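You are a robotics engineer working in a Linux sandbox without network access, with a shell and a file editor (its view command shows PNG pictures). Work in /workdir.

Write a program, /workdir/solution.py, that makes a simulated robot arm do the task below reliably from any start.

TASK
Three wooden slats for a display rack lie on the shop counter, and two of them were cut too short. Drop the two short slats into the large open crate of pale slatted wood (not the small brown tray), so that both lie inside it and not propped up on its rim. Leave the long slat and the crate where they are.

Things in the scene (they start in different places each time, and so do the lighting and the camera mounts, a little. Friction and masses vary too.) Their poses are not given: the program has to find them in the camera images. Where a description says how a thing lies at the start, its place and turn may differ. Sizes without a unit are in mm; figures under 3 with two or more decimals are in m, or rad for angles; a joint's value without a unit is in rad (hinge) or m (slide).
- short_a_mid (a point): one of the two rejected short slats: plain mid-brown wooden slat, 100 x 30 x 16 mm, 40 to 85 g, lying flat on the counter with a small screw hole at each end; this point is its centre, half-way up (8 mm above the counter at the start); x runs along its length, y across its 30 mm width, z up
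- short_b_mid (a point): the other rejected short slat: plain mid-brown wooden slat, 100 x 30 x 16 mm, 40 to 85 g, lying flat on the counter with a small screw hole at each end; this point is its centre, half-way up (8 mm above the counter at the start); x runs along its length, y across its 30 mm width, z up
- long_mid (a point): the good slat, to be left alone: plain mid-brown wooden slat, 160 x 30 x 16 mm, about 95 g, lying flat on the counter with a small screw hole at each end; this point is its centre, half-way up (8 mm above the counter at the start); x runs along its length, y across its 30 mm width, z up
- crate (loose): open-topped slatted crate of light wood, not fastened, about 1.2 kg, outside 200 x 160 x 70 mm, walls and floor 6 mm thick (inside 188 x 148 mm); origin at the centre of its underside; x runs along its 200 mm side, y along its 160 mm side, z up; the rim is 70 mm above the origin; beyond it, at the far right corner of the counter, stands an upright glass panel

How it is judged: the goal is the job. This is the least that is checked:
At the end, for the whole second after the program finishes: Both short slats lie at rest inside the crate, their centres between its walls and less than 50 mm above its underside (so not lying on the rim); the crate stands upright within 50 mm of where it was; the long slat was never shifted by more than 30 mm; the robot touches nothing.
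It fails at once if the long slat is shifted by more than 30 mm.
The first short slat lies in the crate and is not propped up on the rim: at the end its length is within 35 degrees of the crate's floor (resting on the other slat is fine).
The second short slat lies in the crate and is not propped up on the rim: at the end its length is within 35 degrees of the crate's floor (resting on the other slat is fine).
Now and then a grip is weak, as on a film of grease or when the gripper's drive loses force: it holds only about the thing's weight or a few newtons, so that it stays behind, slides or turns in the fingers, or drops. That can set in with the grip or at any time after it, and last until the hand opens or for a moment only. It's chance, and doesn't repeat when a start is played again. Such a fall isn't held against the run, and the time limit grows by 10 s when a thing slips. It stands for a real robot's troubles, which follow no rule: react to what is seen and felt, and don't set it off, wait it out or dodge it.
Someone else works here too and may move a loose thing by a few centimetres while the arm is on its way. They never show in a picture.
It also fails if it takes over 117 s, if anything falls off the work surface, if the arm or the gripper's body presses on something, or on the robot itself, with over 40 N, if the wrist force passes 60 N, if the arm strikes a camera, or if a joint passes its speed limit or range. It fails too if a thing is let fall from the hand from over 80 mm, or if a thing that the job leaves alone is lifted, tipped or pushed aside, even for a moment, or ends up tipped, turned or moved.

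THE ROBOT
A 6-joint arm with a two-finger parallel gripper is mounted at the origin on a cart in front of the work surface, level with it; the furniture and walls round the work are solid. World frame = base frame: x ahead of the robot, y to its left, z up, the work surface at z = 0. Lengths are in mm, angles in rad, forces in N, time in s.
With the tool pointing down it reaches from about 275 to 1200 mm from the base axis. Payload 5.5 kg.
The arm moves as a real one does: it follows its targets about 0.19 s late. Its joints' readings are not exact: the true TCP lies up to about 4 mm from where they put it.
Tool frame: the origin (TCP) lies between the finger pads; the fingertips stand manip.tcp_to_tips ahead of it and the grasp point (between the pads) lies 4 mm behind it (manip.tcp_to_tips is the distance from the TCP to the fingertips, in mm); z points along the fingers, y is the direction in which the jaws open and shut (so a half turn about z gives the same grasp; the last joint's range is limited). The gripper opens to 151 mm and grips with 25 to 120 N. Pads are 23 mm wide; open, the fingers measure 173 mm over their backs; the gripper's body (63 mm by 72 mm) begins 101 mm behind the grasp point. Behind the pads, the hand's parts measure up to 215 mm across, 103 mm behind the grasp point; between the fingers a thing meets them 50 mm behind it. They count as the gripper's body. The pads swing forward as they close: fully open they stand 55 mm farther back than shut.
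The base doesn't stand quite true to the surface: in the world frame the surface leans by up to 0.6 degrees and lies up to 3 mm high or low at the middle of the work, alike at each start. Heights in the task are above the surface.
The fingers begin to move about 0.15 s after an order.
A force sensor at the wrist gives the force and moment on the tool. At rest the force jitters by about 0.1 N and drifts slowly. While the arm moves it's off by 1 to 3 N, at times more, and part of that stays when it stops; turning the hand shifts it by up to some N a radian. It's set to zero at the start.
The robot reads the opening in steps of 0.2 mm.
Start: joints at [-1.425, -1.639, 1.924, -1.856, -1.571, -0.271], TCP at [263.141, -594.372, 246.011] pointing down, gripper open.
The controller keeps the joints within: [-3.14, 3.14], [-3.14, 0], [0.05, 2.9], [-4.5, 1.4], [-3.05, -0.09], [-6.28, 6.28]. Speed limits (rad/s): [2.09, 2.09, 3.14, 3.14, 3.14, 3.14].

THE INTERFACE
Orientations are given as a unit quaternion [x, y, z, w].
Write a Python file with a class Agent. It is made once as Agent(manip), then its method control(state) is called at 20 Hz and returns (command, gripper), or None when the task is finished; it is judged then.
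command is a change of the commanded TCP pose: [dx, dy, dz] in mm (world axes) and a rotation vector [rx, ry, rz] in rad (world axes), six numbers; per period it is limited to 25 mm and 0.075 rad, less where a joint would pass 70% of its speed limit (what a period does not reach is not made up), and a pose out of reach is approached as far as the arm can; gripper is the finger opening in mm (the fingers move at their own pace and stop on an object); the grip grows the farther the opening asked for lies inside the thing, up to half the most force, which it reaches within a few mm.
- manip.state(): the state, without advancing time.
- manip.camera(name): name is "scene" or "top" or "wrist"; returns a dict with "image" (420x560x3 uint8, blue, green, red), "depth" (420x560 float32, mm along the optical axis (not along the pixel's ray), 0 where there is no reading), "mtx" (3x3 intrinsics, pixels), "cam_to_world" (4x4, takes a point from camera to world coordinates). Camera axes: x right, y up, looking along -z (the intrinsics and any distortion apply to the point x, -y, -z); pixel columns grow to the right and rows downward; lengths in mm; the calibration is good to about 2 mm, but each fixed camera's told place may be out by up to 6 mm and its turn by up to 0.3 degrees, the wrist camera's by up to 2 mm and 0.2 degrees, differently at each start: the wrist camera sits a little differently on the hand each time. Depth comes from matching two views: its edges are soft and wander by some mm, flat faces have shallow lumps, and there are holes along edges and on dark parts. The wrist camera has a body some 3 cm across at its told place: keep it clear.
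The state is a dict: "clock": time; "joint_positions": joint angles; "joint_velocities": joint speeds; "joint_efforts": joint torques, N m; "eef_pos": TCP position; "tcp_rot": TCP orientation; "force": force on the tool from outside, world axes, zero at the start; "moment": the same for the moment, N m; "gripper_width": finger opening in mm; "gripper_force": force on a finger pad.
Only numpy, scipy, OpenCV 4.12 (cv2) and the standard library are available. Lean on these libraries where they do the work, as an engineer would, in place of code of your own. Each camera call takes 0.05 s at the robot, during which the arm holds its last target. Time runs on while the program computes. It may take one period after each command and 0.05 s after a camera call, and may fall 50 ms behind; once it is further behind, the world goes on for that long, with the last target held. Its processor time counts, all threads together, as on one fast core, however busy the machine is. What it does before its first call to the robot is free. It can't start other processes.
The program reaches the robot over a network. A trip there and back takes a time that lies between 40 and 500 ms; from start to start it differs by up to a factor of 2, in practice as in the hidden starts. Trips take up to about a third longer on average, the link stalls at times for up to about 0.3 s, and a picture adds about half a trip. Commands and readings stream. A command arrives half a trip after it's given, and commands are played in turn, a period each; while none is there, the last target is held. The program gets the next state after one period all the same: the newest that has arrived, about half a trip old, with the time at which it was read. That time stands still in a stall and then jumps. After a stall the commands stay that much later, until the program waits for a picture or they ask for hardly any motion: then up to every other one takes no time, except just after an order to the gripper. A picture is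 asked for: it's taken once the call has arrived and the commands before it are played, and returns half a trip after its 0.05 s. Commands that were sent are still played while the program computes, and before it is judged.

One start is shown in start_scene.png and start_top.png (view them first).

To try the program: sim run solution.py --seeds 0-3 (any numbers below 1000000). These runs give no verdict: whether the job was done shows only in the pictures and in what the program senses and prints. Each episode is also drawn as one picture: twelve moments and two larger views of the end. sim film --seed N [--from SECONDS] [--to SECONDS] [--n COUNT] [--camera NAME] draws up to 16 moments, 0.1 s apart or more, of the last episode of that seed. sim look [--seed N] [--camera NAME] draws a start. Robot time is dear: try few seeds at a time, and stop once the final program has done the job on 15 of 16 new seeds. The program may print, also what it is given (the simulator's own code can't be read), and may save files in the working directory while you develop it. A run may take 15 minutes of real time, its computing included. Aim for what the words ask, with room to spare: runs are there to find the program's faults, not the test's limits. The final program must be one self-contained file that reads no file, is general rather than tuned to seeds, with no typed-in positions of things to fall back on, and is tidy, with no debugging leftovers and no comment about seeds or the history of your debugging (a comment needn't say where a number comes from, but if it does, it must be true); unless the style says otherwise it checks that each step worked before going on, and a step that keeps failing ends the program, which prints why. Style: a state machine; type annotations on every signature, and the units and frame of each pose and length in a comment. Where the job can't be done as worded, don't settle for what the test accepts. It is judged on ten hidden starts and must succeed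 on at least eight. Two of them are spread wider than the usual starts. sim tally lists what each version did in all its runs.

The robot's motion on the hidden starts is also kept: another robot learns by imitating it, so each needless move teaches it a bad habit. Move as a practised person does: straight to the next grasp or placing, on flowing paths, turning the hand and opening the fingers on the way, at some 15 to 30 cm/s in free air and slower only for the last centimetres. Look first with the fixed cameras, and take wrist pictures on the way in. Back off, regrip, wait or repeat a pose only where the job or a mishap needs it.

View /workdir/start_scene.png

View /workdir/start_top.png

```bash
cd /workdir; ls -la; sim --help; sim run --help; sim look --help; sim film --help; python3 -V; nproc
```

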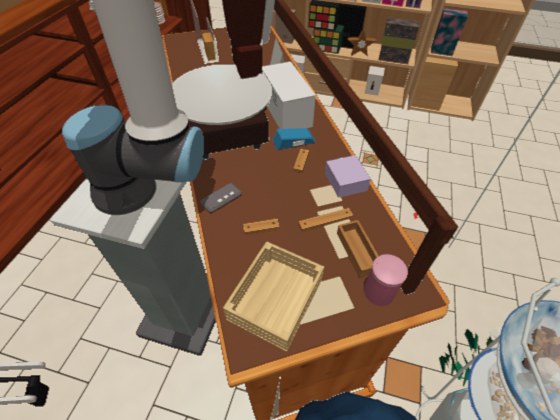

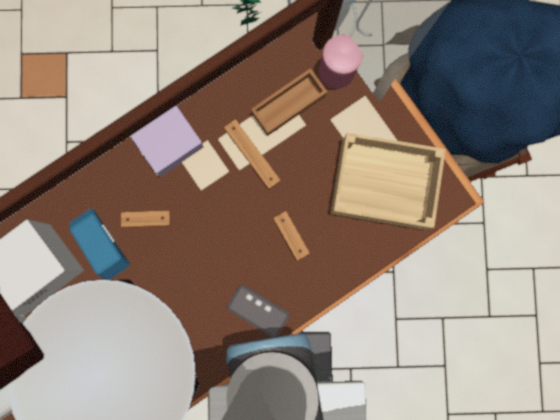

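```text
total 664
drwxr-xr-x  3 agent agent   4096 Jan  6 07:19 .
drwxr-xr-x 23 root  root    4096 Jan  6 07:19 ..
drwxr-xr-x  2 agent agent   4096 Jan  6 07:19 pics
-rw-r--r--  1 agent agent 326224 Jan  1  1970 start_scene.png
-rw-r--r--  1 agent agent 338202 Jan  1  1970 start_top.png
usage: sim [-h] {run,look,film,tally} ...

positional arguments:
  {run,look,film,tally}

options:
  -h, --help            show this help message and exit
usage: sim run [-h] [--seeds SEEDS] [--film] program

positional arguments:
  program

options:
  -h, --help     show this help message and exit
  --seeds SEEDS
  --film
usage: sim look [-h] [--seed SEED] [--camera CAMERA]

options:
  -h, --help       show this help message and exit
  --seed SEED
  --camera CAMERA
usage: sim film [-h] [--seed SEED] [--from START] [--to STOP] [--n N]
                [--camera CAMERA]

options:
  -h, --help       show this help message and exit
  --seed SEED
  --from START
  --to STOP
  --n N
  --camera CAMERA
Python 3.13.15
4
```

```bash
cd /workdir; mkdir -p data; cat > grab.py <<'E'
import numpy as np, pickle, time, os
class Agent:
    def __init__(s, m):
        s.m=m
    def control(s, st):
        d={'state':st}
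        print({k:v for k,v in st.items()}, s.m.tcp_to_tips, [a for a in dir(s.m) if a[0]!='_'])
        for n in ['top','scene','wrist']:
            d[n]=s.m.camera(n); print(n, s.m.state()['clock'], d[n].keys(), d[n]['mtx'].round(1).tolist(), d[n]['cam_to_world'].round(3).tolist())
        pickle.dump(d,open('data/g%d.pkl'%len(os.listdir('data')),'wb'))
        return None
E
time sim run grab.py --seeds 0-1; ls data pics; sim look --seed 2; sim look --seed 3 --camera top
```

```text
seed 0: ran (3.62 s)
  peaks (forces smoothed over 0.04 s; joint_speed as a share of its limit): {'wrist_N': 0.04, 'joint_speed': 0.0}
  printed:
    {'clock': 0.0, 'joint_positions': array([-1.42500114, -1.63870035,  1.92420172, -1.85629945, -1.57080194,
           -0.27100268]), 'joint_velocities': array([ 0.00052986, -0.00011377,  0.00042489, -0.00123801,  0.00051734,
           -0.00016674]), 'joint_efforts': array([ 3.88017912e-01, -4.14914718e+01, -4.70681714e+01, -4.51837717e+00,
           -1.72336891e-02,  3.60689017e-03]), 'eef_pos': array([ 263.13930348, -594.37092412,  246.0098738 ]), 'tcp_rot': array([ 8.38103374e-01, -5.45511443e-01, -1.52720743e-06,  2.51471358e-06]), 'force': array([0., 0., 0.]), 'moment': array([-5.22962806e-05, -7.35825376e-04,  4.45108422e-04]), 'gripper_force': 0.0, 'gripper_width': 150.846} 14.0 ['Unreachable', 'camera', 'state', 'tcp_to_tips']
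    top 0.525 dict_keys(['image', 'depth', 'mtx', 'cam_to_world']) [[660.0, 0.0, 266.9], [0.0, 660.0, 204.8], [0.0, 0.0, 1.0]] [[0.003, 0.995, -0.099, 384.96], [-1.0, 0.004, 0.011, 74.118], [0.011, 0.099, 0.995, 1350.494], [0.0, 0.0, 0.0, 1.0]]
    scene 1.3333 dict_keys(['image', 'depth', 'mtx', 'cam_to_world']) [[352.8, 0.0, 286.1], [0.0, 352.8, 205.4], [0.0, 0.0, 1.0]] [[0.969, -0.176, 0.175, 662.149], [0.247, 0.747, -0.617, -587.389], [-0.022, 0.641, 0.767, 814.831], [0.0, 0.0, 0.0, 1.0]]
    wrist 2.05 dict_keys(['image', 'depth', 'mtx', 'cam_to_world']) [[458.5, 0.0, 275.8], [0.0, 458.5, 215.2], [0.0, 0.0, 1.0]] [[-0.914, 0.381, 0.136, 276.435], [-0.405, -0.862, -0.305, -686.852], [0.001, -0.334, 0.943, 456.223], [0.0, 0.0, 0.0, 1.0]]
seed 1: ran (2.93 s)
  peaks (forces smoothed over 0.04 s; joint_speed as a share of its limit): {'wrist_N': 0.04, 'joint_speed': 0.0}
  printed:
    {'clock': 0.0, 'joint_positions': array([-1.42499989, -1.63869919,  1.92419997, -1.85630071, -1.57080159,
           -0.27099935]), 'joint_velocities': array([ 4.35685404e-05,  2.29033489e-04,  5.28610933e-04, -9.74607034e-04,
            1.87052654e-03,  4.46838608e-04]), 'joint_efforts': array([ 3.89941973e-01, -4.15031065e+01, -4.70637800e+01, -4.51705952e+00,
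           -7.42910231e-03,  8.32031345e-03]), 'eef_pos': array([ 263.14040809, -594.37207491,  246.01047423]), 'tcp_rot': array([ 8.38102809e-01, -5.45512311e-01, -7.80254672e-07,  3.09273977e-06]), 'force': array([0., 0., 0.]), 'moment': array([0.00852863, 0.00568543, 0.00321368]), 'gripper_force': 0.0, 'gripper_width': 150.846} 14.0 ['Unreachable', 'camera', 'state', 'tcp_to_tips']
    top 0.35 dict_keys(['image', 'depth', 'mtx', 'cam_to_world']) [[660.0, 0.0, 266.9], [0.0, 660.0, 204.8], [0.0, 0.0, 1.0]] [[-0.019, 0.997, -0.075, 384.734], [-1.0, -0.018, 0.016, 63.387], [0.014, 0.075, 0.997, 1346.108], [0.0, 0.0, 0.0, 1.0]]
    scene 0.9333 dict_keys(['image', 'depth', 'mtx', 'cam_to_world']) [[352.8, 0.0, 286.1], [0.0, 352.8, 205.4], [0.0, 0.0, 1.0]] [[0.973, -0.178, 0.149, 678.321], [0.232, 0.751, -0.618, -568.981], [-0.002, 0.635, 0.772, 817.323], [0.0, 0.0, 0.0, 1.0]]
    wrist 1.4583 dict_keys(['image', 'depth', 'mtx', 'cam_to_world']) [[458.5, 0.0, 275.8], [0.0, 458.5, 215.2], [0.0, 0.0, 1.0]] [[-0.914, 0.381, 0.136, 276.433], [-0.405, -0.862, -0.305, -686.852], [0.001, -0.334, 0.943, 456.221], [0.0, 0.0, 0.0, 1.0]]
2 run
data:
g0.pkl
g1.pkl

pics:
picture: /workdir/pics/look_1.png
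picture: /workdir/pics/look_2.png

real	0m4.854s
user	0m0.026s
sys	0m0.000s
```

```bash
cd /workdir; for s in 4 5 6 7 8 9 10 11; do sim look --seed $s --camera top; done; ls pics; python3 -c "
import cv2,numpy as np
im=[cv2.imread(f'pics/look_{i}.png') for i in range(2,11)]
print([i.shape for i in im])
cv2.imwrite('m.png',np.vstack([np.hstack(im[i:i+3]) for i in (0,3,6)]))
import pickle
rows=[]
for k in (0,1):
  d=pickle.load(open(f'data/g{k}.pkl','rb'))
  rows.append(np.hstack([d[n]['image'] for n in ['top','scene','wrist']]))
  r=[]
  for n in ['top','scene','wrist']:
    c=d[n];v,u=np.mgrid[:420,:560];K=c['mtx'];z=c['depth']
    P=np.stack([(u-K[0,2])/K[0,0]*z,-(v-K[1,2])/K[1,1]*z,-z],-1)@c['cam_to_world'][:3,:3].T+c['cam_to_world'][:3,3]
    h=cv2.applyColorMap(np.clip((P[...,2]+20)*2.5,0,255).astype('uint8'),cv2.COLORMAP_TURBO);h[z==0]=0;r.append(h)
  rows.append(np.hstack(r))
cv2.imwrite('m2.png',np.vstack(rows))
"
```

View /workdir/m.png

View /workdir/m2.png

```text
picture: /workdir/pics/look_3.png
picture: /workdir/pics/look_4.png
picture: /workdir/pics/look_5.png
picture: /workdir/pics/look_6.png
picture: /workdir/pics/look_7.png
picture: /workdir/pics/look_8.png
picture: /workdir/pics/look_9.png
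picture: /workdir/pics/look_10.png
look_1.png
look_10.png
look_2.png
look_3.png
look_4.png
look_5.png
look_6.png
look_7.png
look_8.png
look_9.png
[(420, 560, 3), (420, 560, 3), (420, 560, 3), (420, 560, 3), (420, 560, 3), (420, 560, 3), (420, 560, 3), (420, 560, 3), (420, 560, 3)]
```

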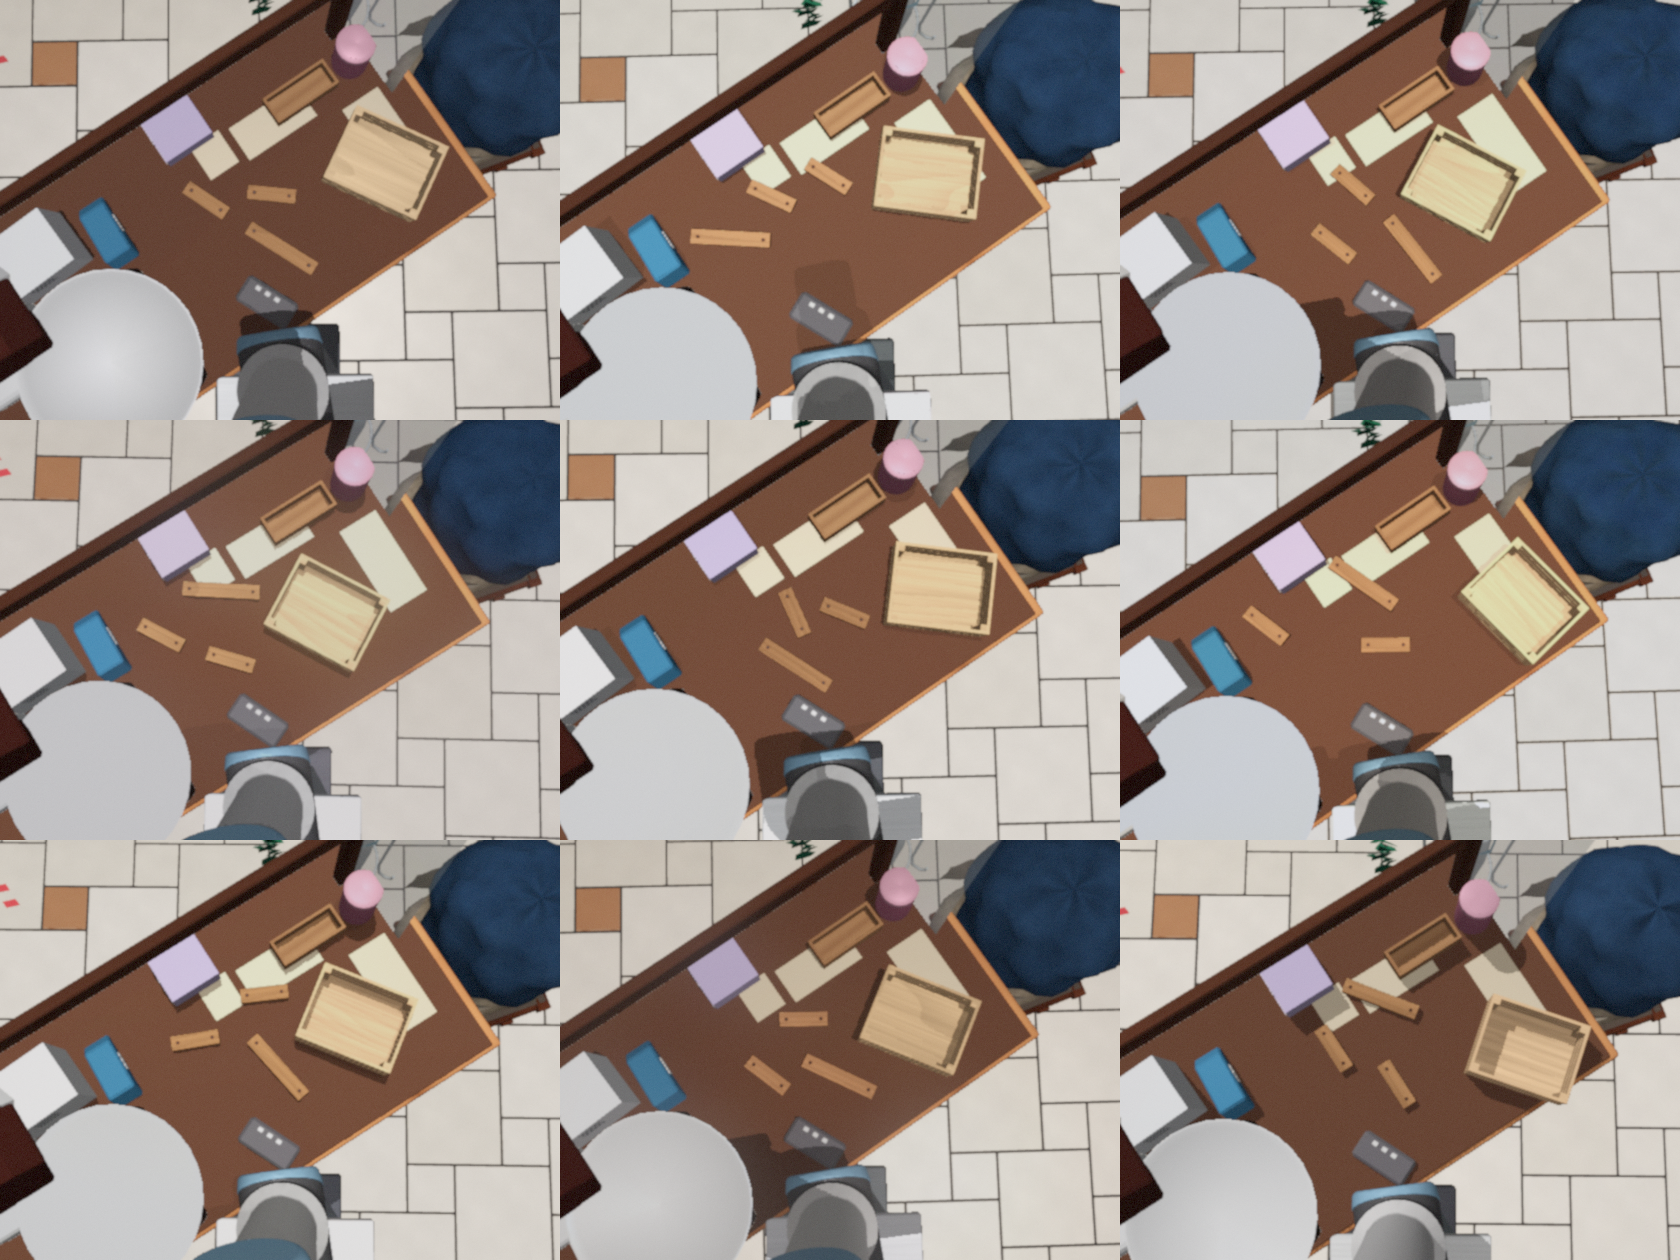

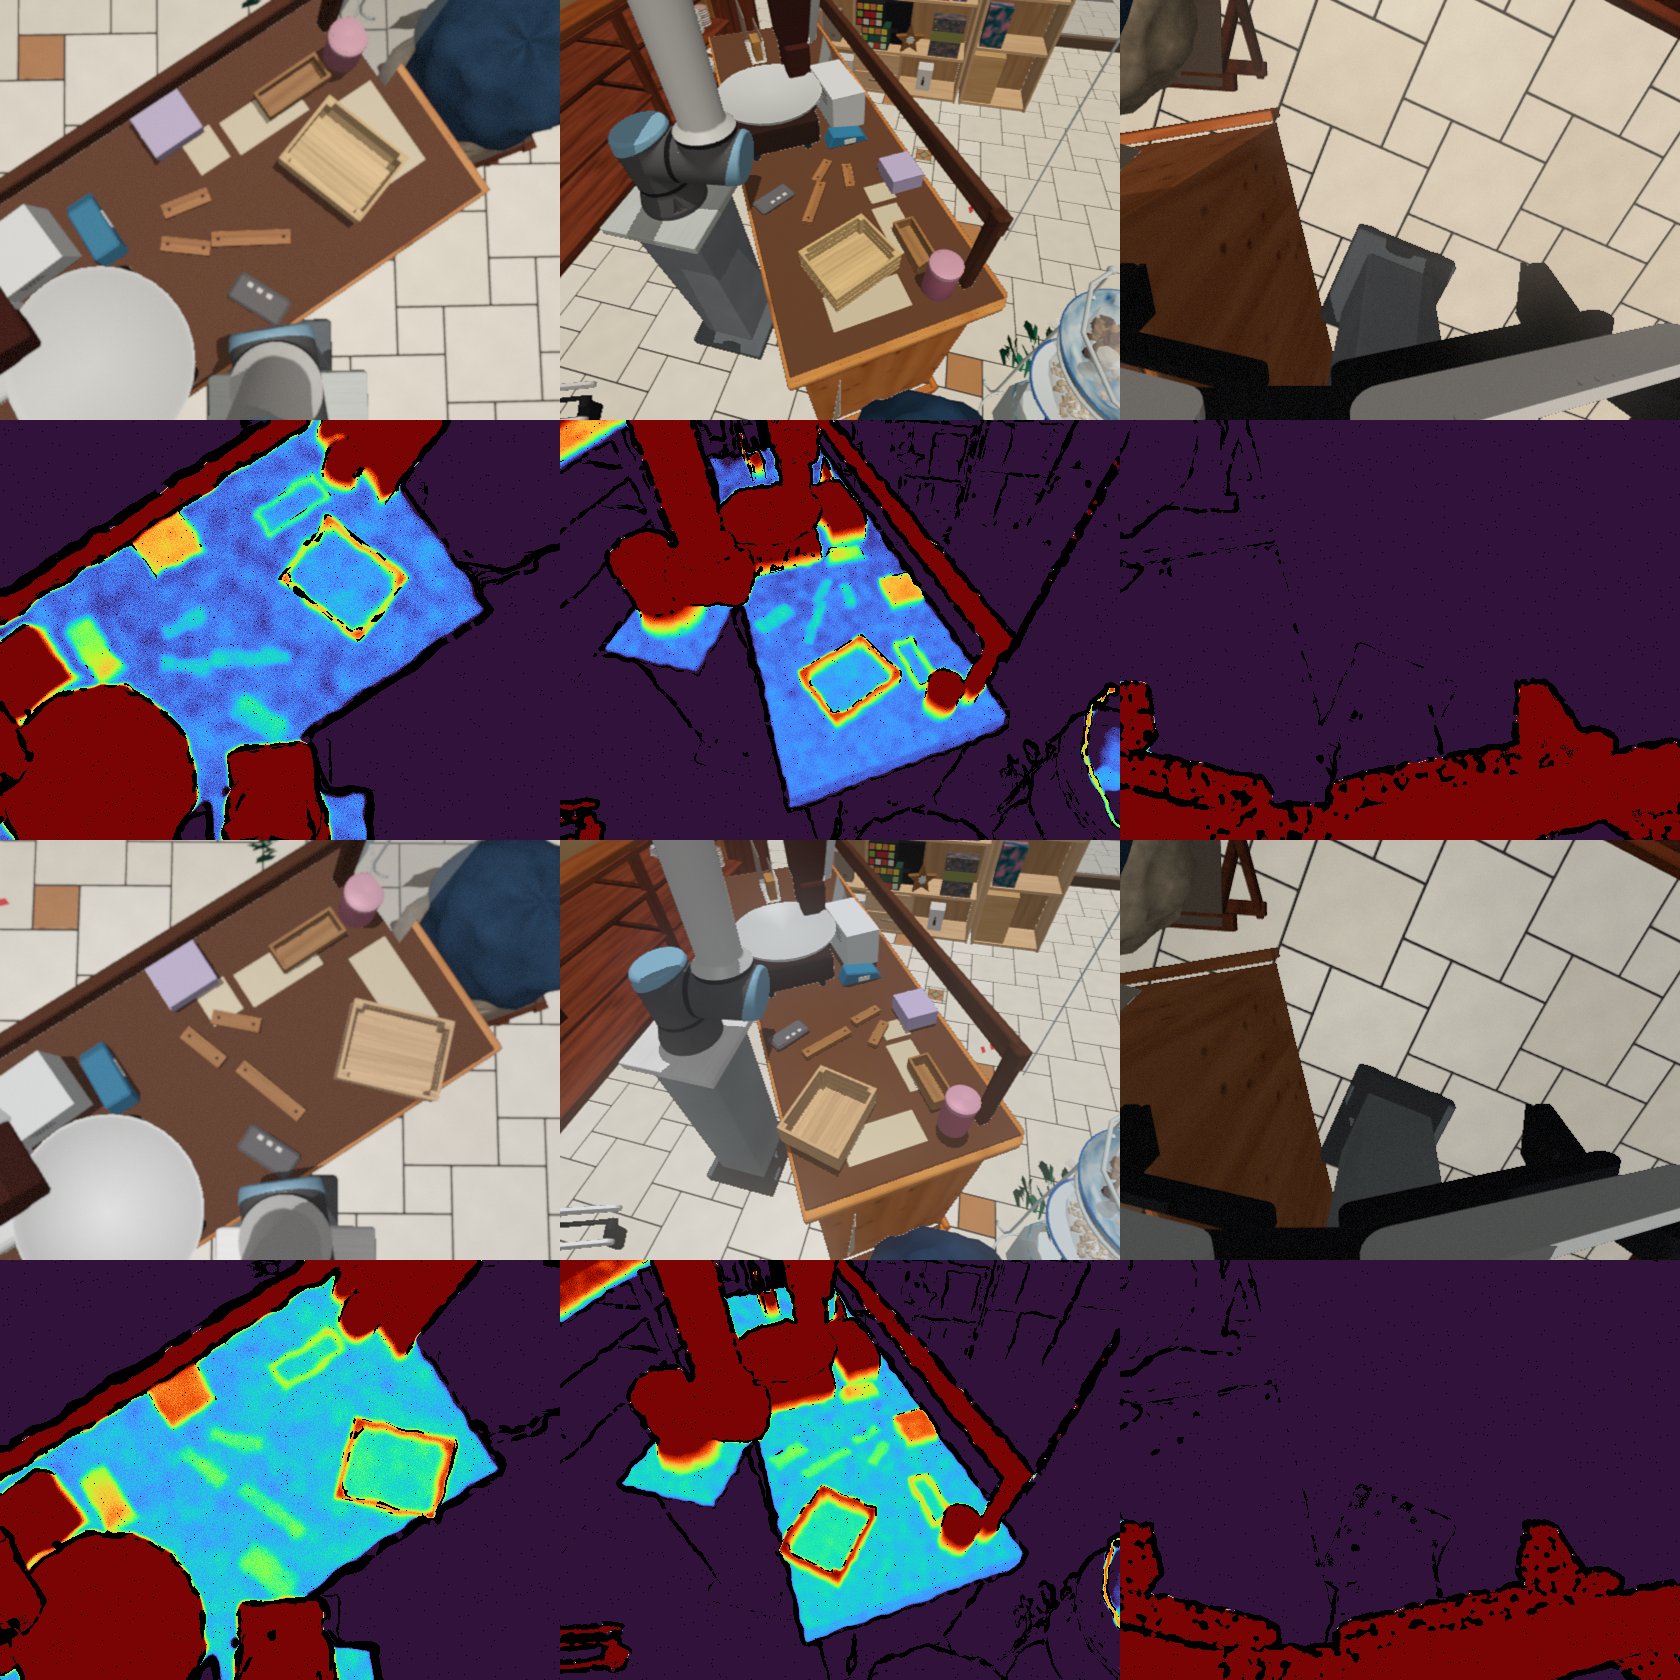

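```bash
cd /workdir; cat > v.py <<'E'
import cv2,numpy as np,pickle
from scipy.spatial.transform import Rotation as R
def cloud(c):
    v,u=np.mgrid[:420,:560];K=c['mtx'];z=c['depth']
    return np.stack([(u-K[0,2])/K[0,0]*z,-(v-K[1,2])/K[1,1]*z,-z],-1)@c['cam_to_world'][:3,:3].T+c['cam_to_world'][:3,3]
if __name__=='__main__':
  d=pickle.load(open('data/g0.pkl','rb'))
  out=[]
  for n in ['top','scene']:
    P=cloud(d[n])[d[n]['depth']>0]
    P=P[P[:,2]>-50]
    H=np.full((400,400),-100.)
    i=((1100-P[:,0])/4).astype(int);j=((800-P[:,1])/4).astype(int);ok=(i>=0)&(i<400)&(j>=0)&(j<400)
    np.maximum.at(H,(i[ok],j[ok]),P[ok,2])
    h=cv2.applyColorMap(np.clip((H+20)*255/620,0,255).astype('uint8'),cv2.COLORMAP_TURBO);h[H<-60]=0
    h=cv2.resize(h,None,fx=2,fy=2,interpolation=0)
    for x in range(-400,1100,200): cv2.line(h,(0,(1100-x)//2),(800,(1100-x)//2),(90,90,90));cv2.putText(h,str(x),(0,(1100-x)//2),0,.4,(255,255,255))
    for y in range(-600,800,200): cv2.line(h,((800-y)//2,0),((800-y)//2,800),(90,90,90));cv2.putText(h,str(y),((800-y)//2,12),0,.4,(255,255,255))
    out.append(h)
  cv2.imwrite('m.png',np.hstack(out))
  s=d['state'];T=np.eye(4);T[:3,:3]=R.from_quat(s['tcp_rot']).as_matrix();T[:3,3]=s['eef_pos']
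  print(T.round(3));C=np.linalg.inv(T)@d['wrist']['cam_to_world'];print(C.round(4))
  P=cloud(d['wrist']);Q=(P-T[:3,3])@T[:3,:3]
  for uv in [(415,268),(15,268),(420,300),(480,320),(300,370),(120,370),(500,370)]: print(uv,Q[uv[1],uv[0]].round(0))
  P=cloud(d['top'])
  for uv in [(345,35),(390,30),(385,60),(330,10),(200,65),(50,155),(100,330),(15,330),(20,240),(165,125),(95,230),(260,298),(280,380)]: print(uv,P[uv[1],uv[0]].round(0))
  def fk(q,d1,a2,a3,d4,d5,d6):
    T=np.eye(4)
    for t,dd,a,al in zip(q,[d1,0,0,d4,d5,d6],[0,-a2,-a3,0,0,0],[np.pi/2,0,0,np.pi/2,-np.pi/2,0]):
      c,s_,ca,sa=np.cos(t),np.sin(t),np.cos(al),np.sin(al)
      T=T@np.array([[c,-s_*ca,s_*sa,a*c],[s_,c*ca,-c*sa,a*s_],[0,sa,ca,dd],[0,0,0,1]])
    return T
  print(fk(s['joint_positions'],180.7,612.7,571.55,174.15,119.85,116.55).round(3))
  print(fk(s['joint_positions'],127.3,612,572.3,163.9,115.7,92.2).round(3))
E
python3 v.py
```

View /workdir/m.png

```text
[[ 4.05000e-01 -9.14000e-01 -0.00000e+00  2.63140e+02]
 [-9.14000e-01 -4.05000e-01 -0.00000e+00 -5.94372e+02]
 [ 0.00000e+00  0.00000e+00 -1.00000e+00  2.46010e+02]
 [ 0.00000e+00  0.00000e+00  0.00000e+00  1.00000e+00]]
[[-0.000000e+00  9.426000e-01  3.338000e-01  8.994470e+01]
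 [ 1.000000e+00  2.000000e-04 -6.000000e-04  2.528580e+01]
 [-7.000000e-04  3.338000e-01 -9.426000e-01 -2.102099e+02]
 [ 0.000000e+00  0.000000e+00  0.000000e+00  1.000000e+00]]
(415, 268) [ 11.  80. -49.]
(15, 268) [ 10. -78. -46.]
(420, 300) [  9.  75. -70.]
(480, 320) [ 11.  89. -86.]
(300, 370) [  11.   32. -110.]
(120, 370) [  11.  -16. -110.]
(500, 370) [  20.   78. -121.]
(345, 35) [ 799. -111.  117.]
(390, 30) [ 771. -175.  221.]
(385, 60) [ 749. -186.  116.]
(330, 10) [849. -84. 114.]
(200, 65) [702. 154. 263.]
(50, 155) [552. 398. 276.]
(100, 330) [258. 342. 170.]
(15, 330) [300. 356. 541.]
(20, 240) [419. 499. 125.]
(165, 125) [645. 243.  43.]
(95, 230) [439. 385.  30.]
(260, 298) [297.  60.   9.]
(280, 380) [220.  37. 465.]
[[ 9.14000e-01  4.05000e-01  0.00000e+00 -2.63348e+02]
 [ 4.05000e-01 -9.14000e-01  0.00000e+00  5.94743e+02]
 [ 0.00000e+00 -0.00000e+00 -1.00000e+00  5.14468e+02]
 [ 0.00000e+00  0.00000e+00  0.00000e+00  1.00000e+00]]
[[ 9.14000e-01  4.05000e-01  0.00000e+00 -2.52715e+02]
 [ 4.05000e-01 -9.14000e-01  0.00000e+00  5.92885e+02]
 [ 0.00000e+00 -0.00000e+00 -1.00000e+00  4.84509e+02]
 [ 0.00000e+00  0.00000e+00  0.00000e+00  1.00000e+00]]
```

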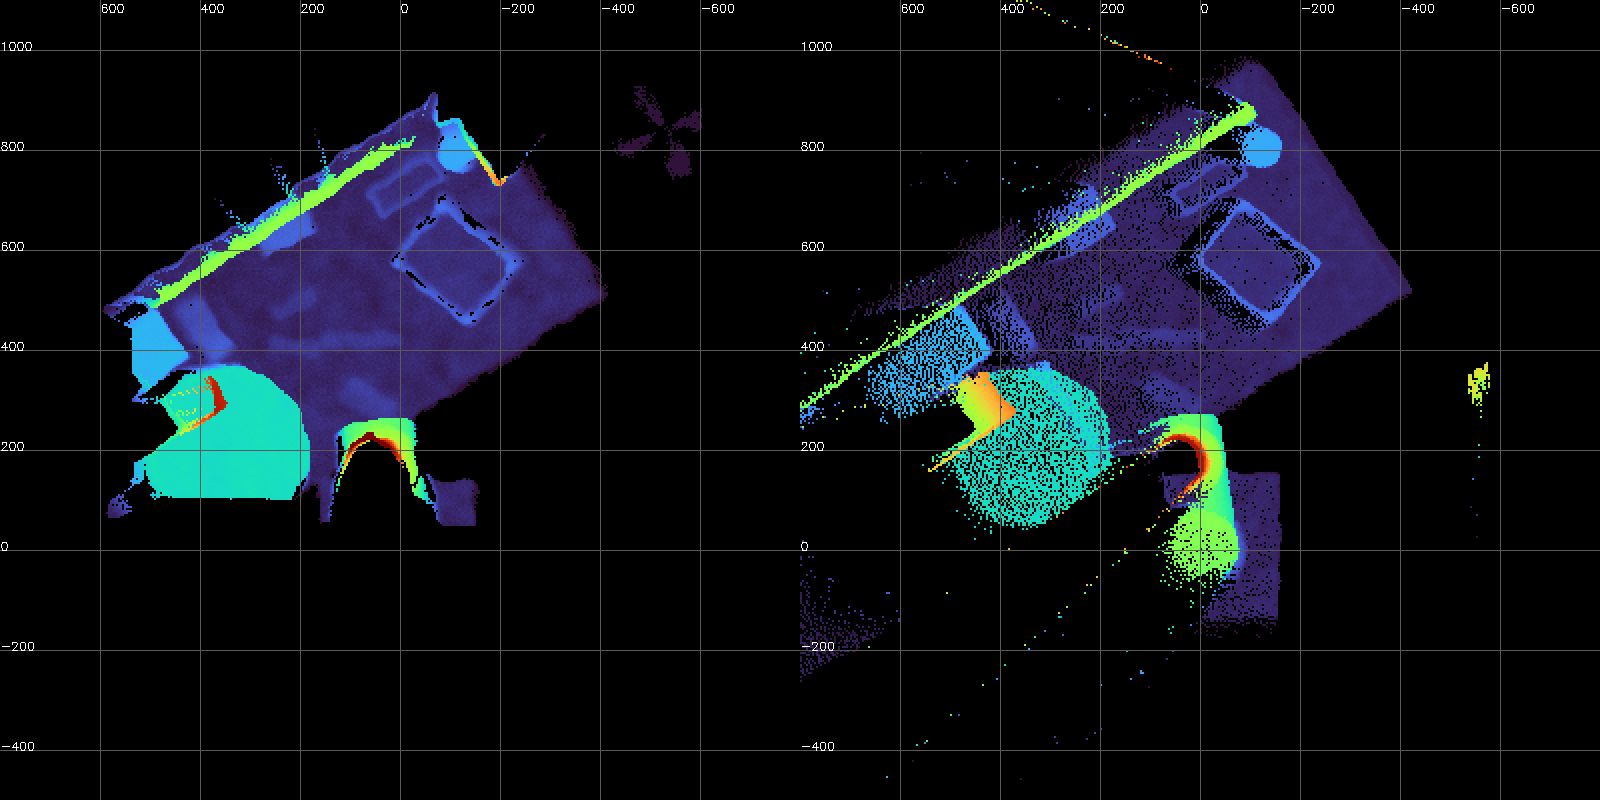

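```bash
cd /workdir; mkdir -p looks; for s in $(seq 12 91); do p=$(sim look --seed $s --camera top | awk '{print $2}'); cp $p looks/$s.png; done; python3 -c "
import cv2,numpy as np
im=[cv2.resize(cv2.imread(f'looks/{i}.png')[40:340,60:520],None,fx=.56,fy=.56,interpolation=cv2.INTER_AREA) for i in range(12,92)]
for i,m in enumerate(im): cv2.putText(m,str(i+12),(2,14),0,.5,(0,0,255),2)
cv2.imwrite('m.png',np.vstack([np.hstack(im[i:i+8]) for i in range(0,80,8)]))
"
```

View /workdir/m.png

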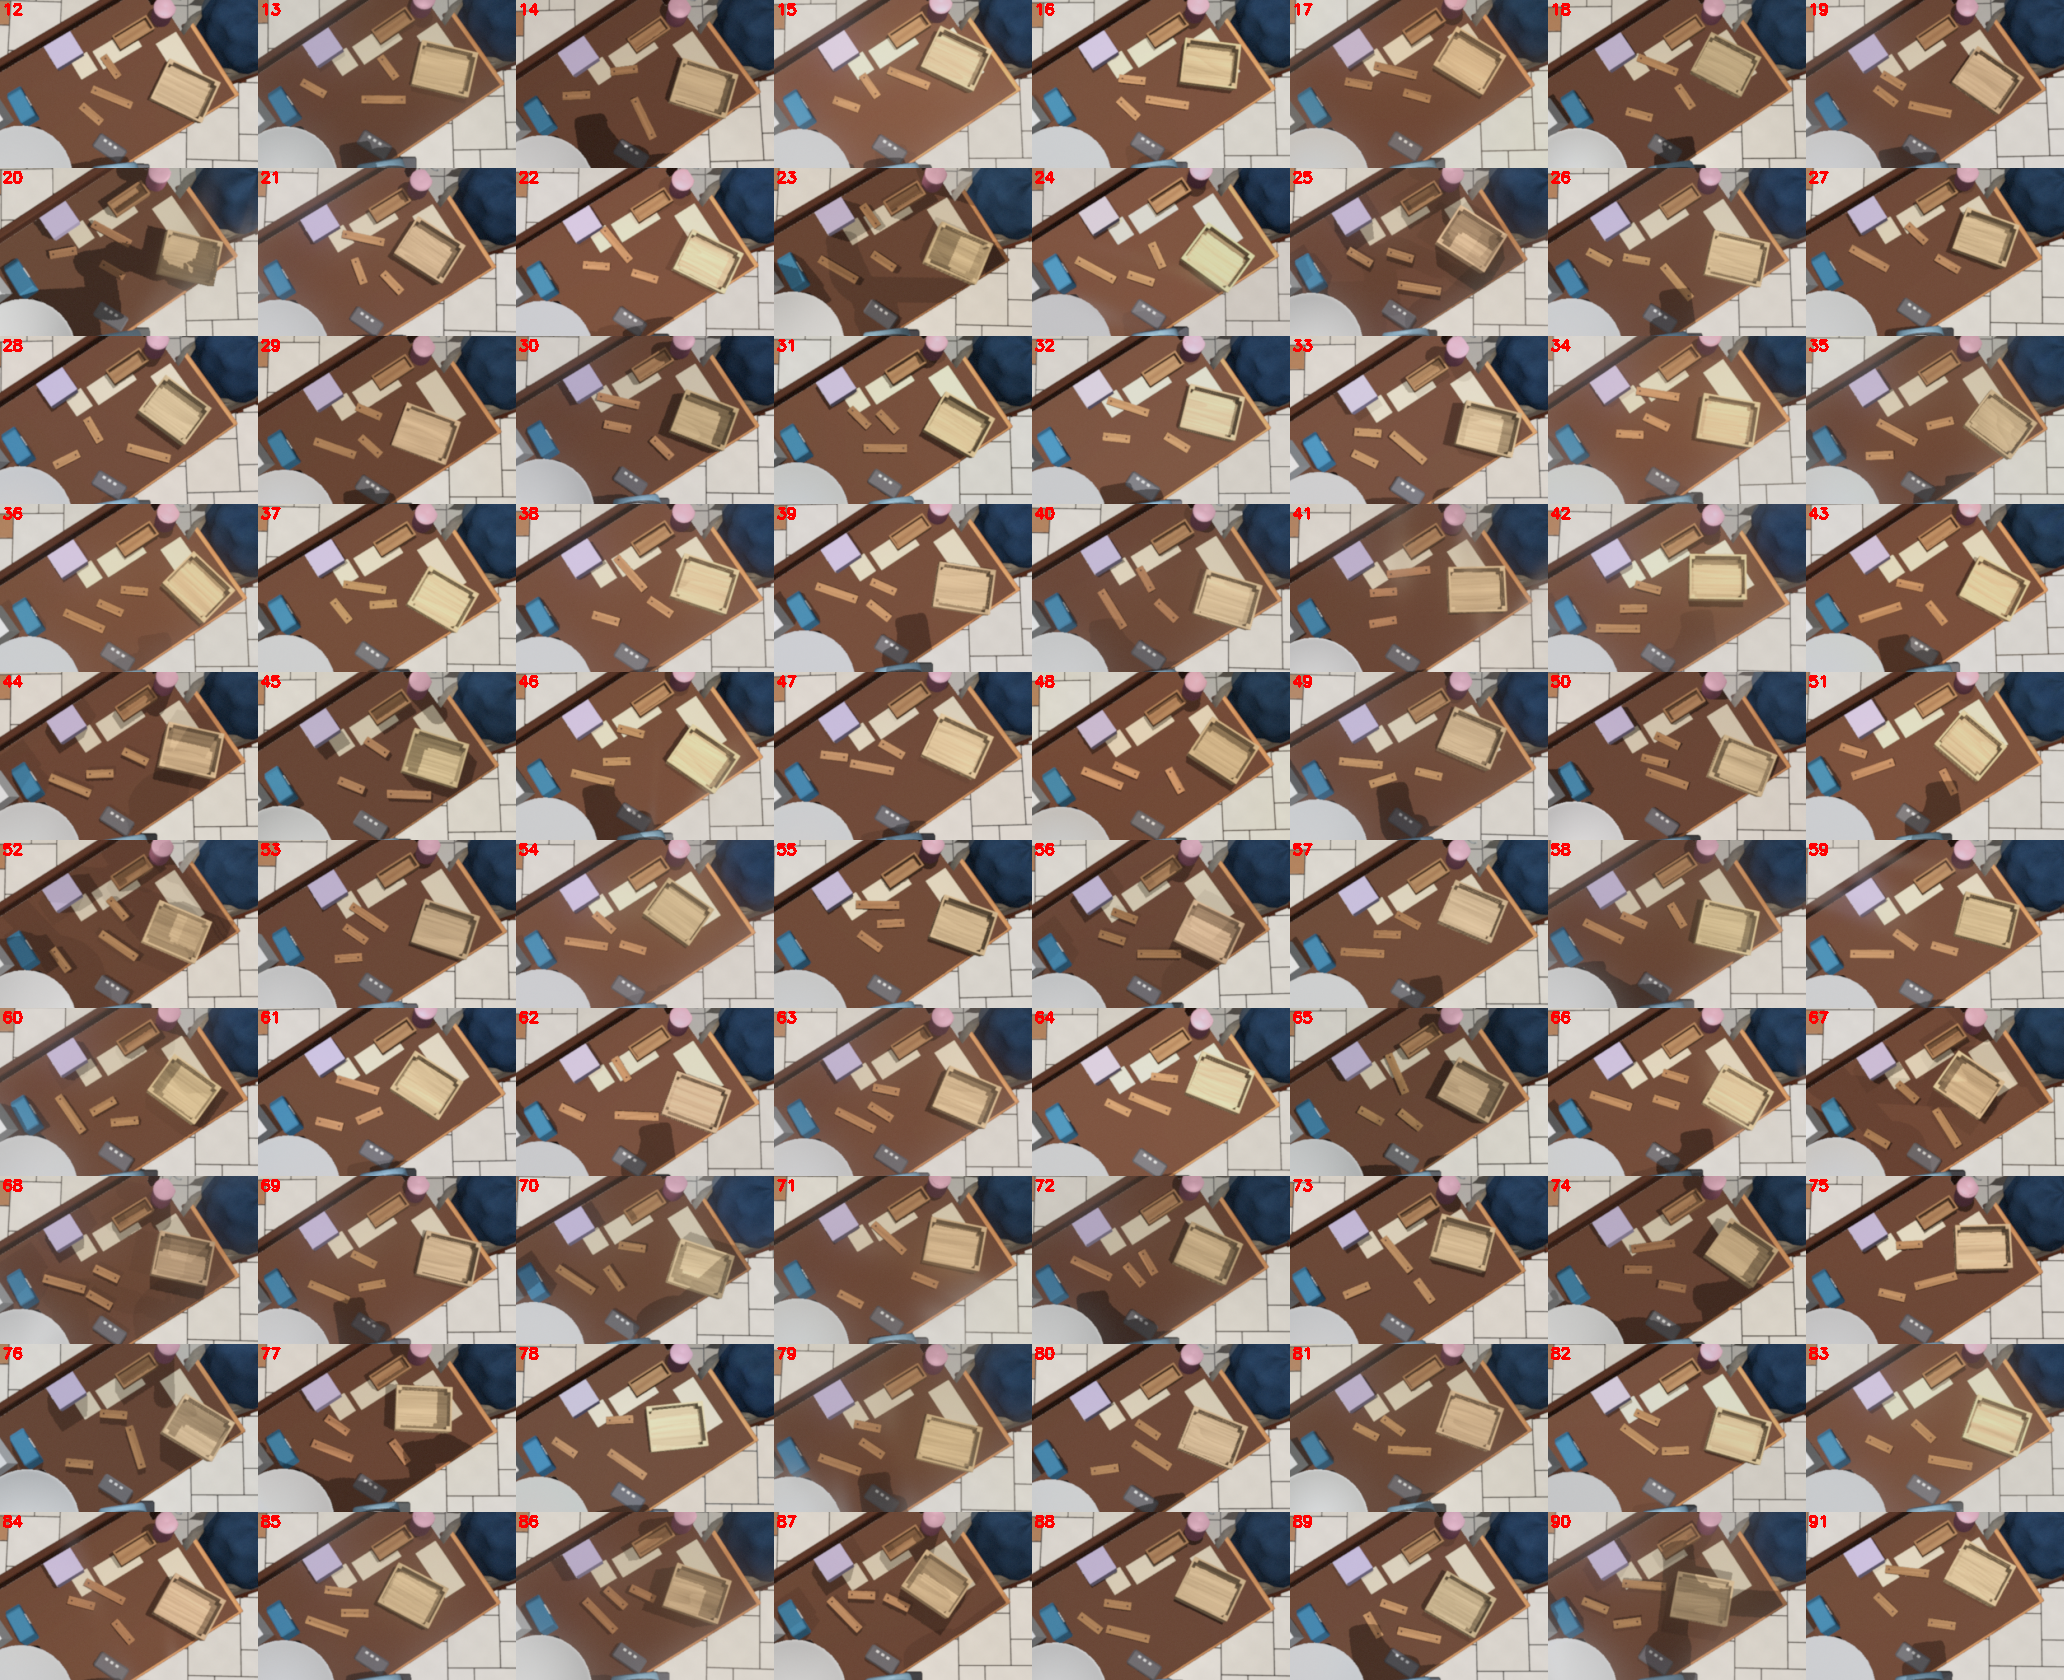

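```bash
cd /workdir; sed -i '/print(/d' grab.py; sed -i "s/for n in \['top','scene','wrist'\]:/for n in ['top','scene']: d[n]=s.m.camera(n)/" grab.py; for s in 20 23 52 90 67 77; do sim run grab.py --seeds $s | head -1; done; ls data; cat > v2.py <<'E'
from v import *
rows=[]
for k in range(2,8):
  d=pickle.load(open(f'data/g{k}.pkl','rb'));r=[]
  c=d['top'];P=cloud(c);z=P[...,2]-np.median(P[150:270,150:330,2])
  h=cv2.applyColorMap(np.clip((z+10)*5,0,255).astype('uint8'),cv2.COLORMAP_TURBO);h[c['depth']==0]=0
  rows.append(np.hstack([c['image'][20:340,40:520],h[20:340,40:520]]))
cv2.imwrite('m.png',np.vstack([np.hstack(rows[i:i+2]) for i in (0,2,4)]))
E
python3 v2.py
```

View /workdir/m.png

```text
seed 20: ran (2.78 s)
seed 23: ran (2.62 s)
seed 52: ran (2.43 s)
seed 90: ran (2.81 s)
seed 67: ran (3.03 s)
seed 77: ran (2.6 s)
g0.pkl
g1.pkl
g2.pkl
g3.pkl
g4.pkl
g5.pkl
g6.pkl
g7.pkl
```

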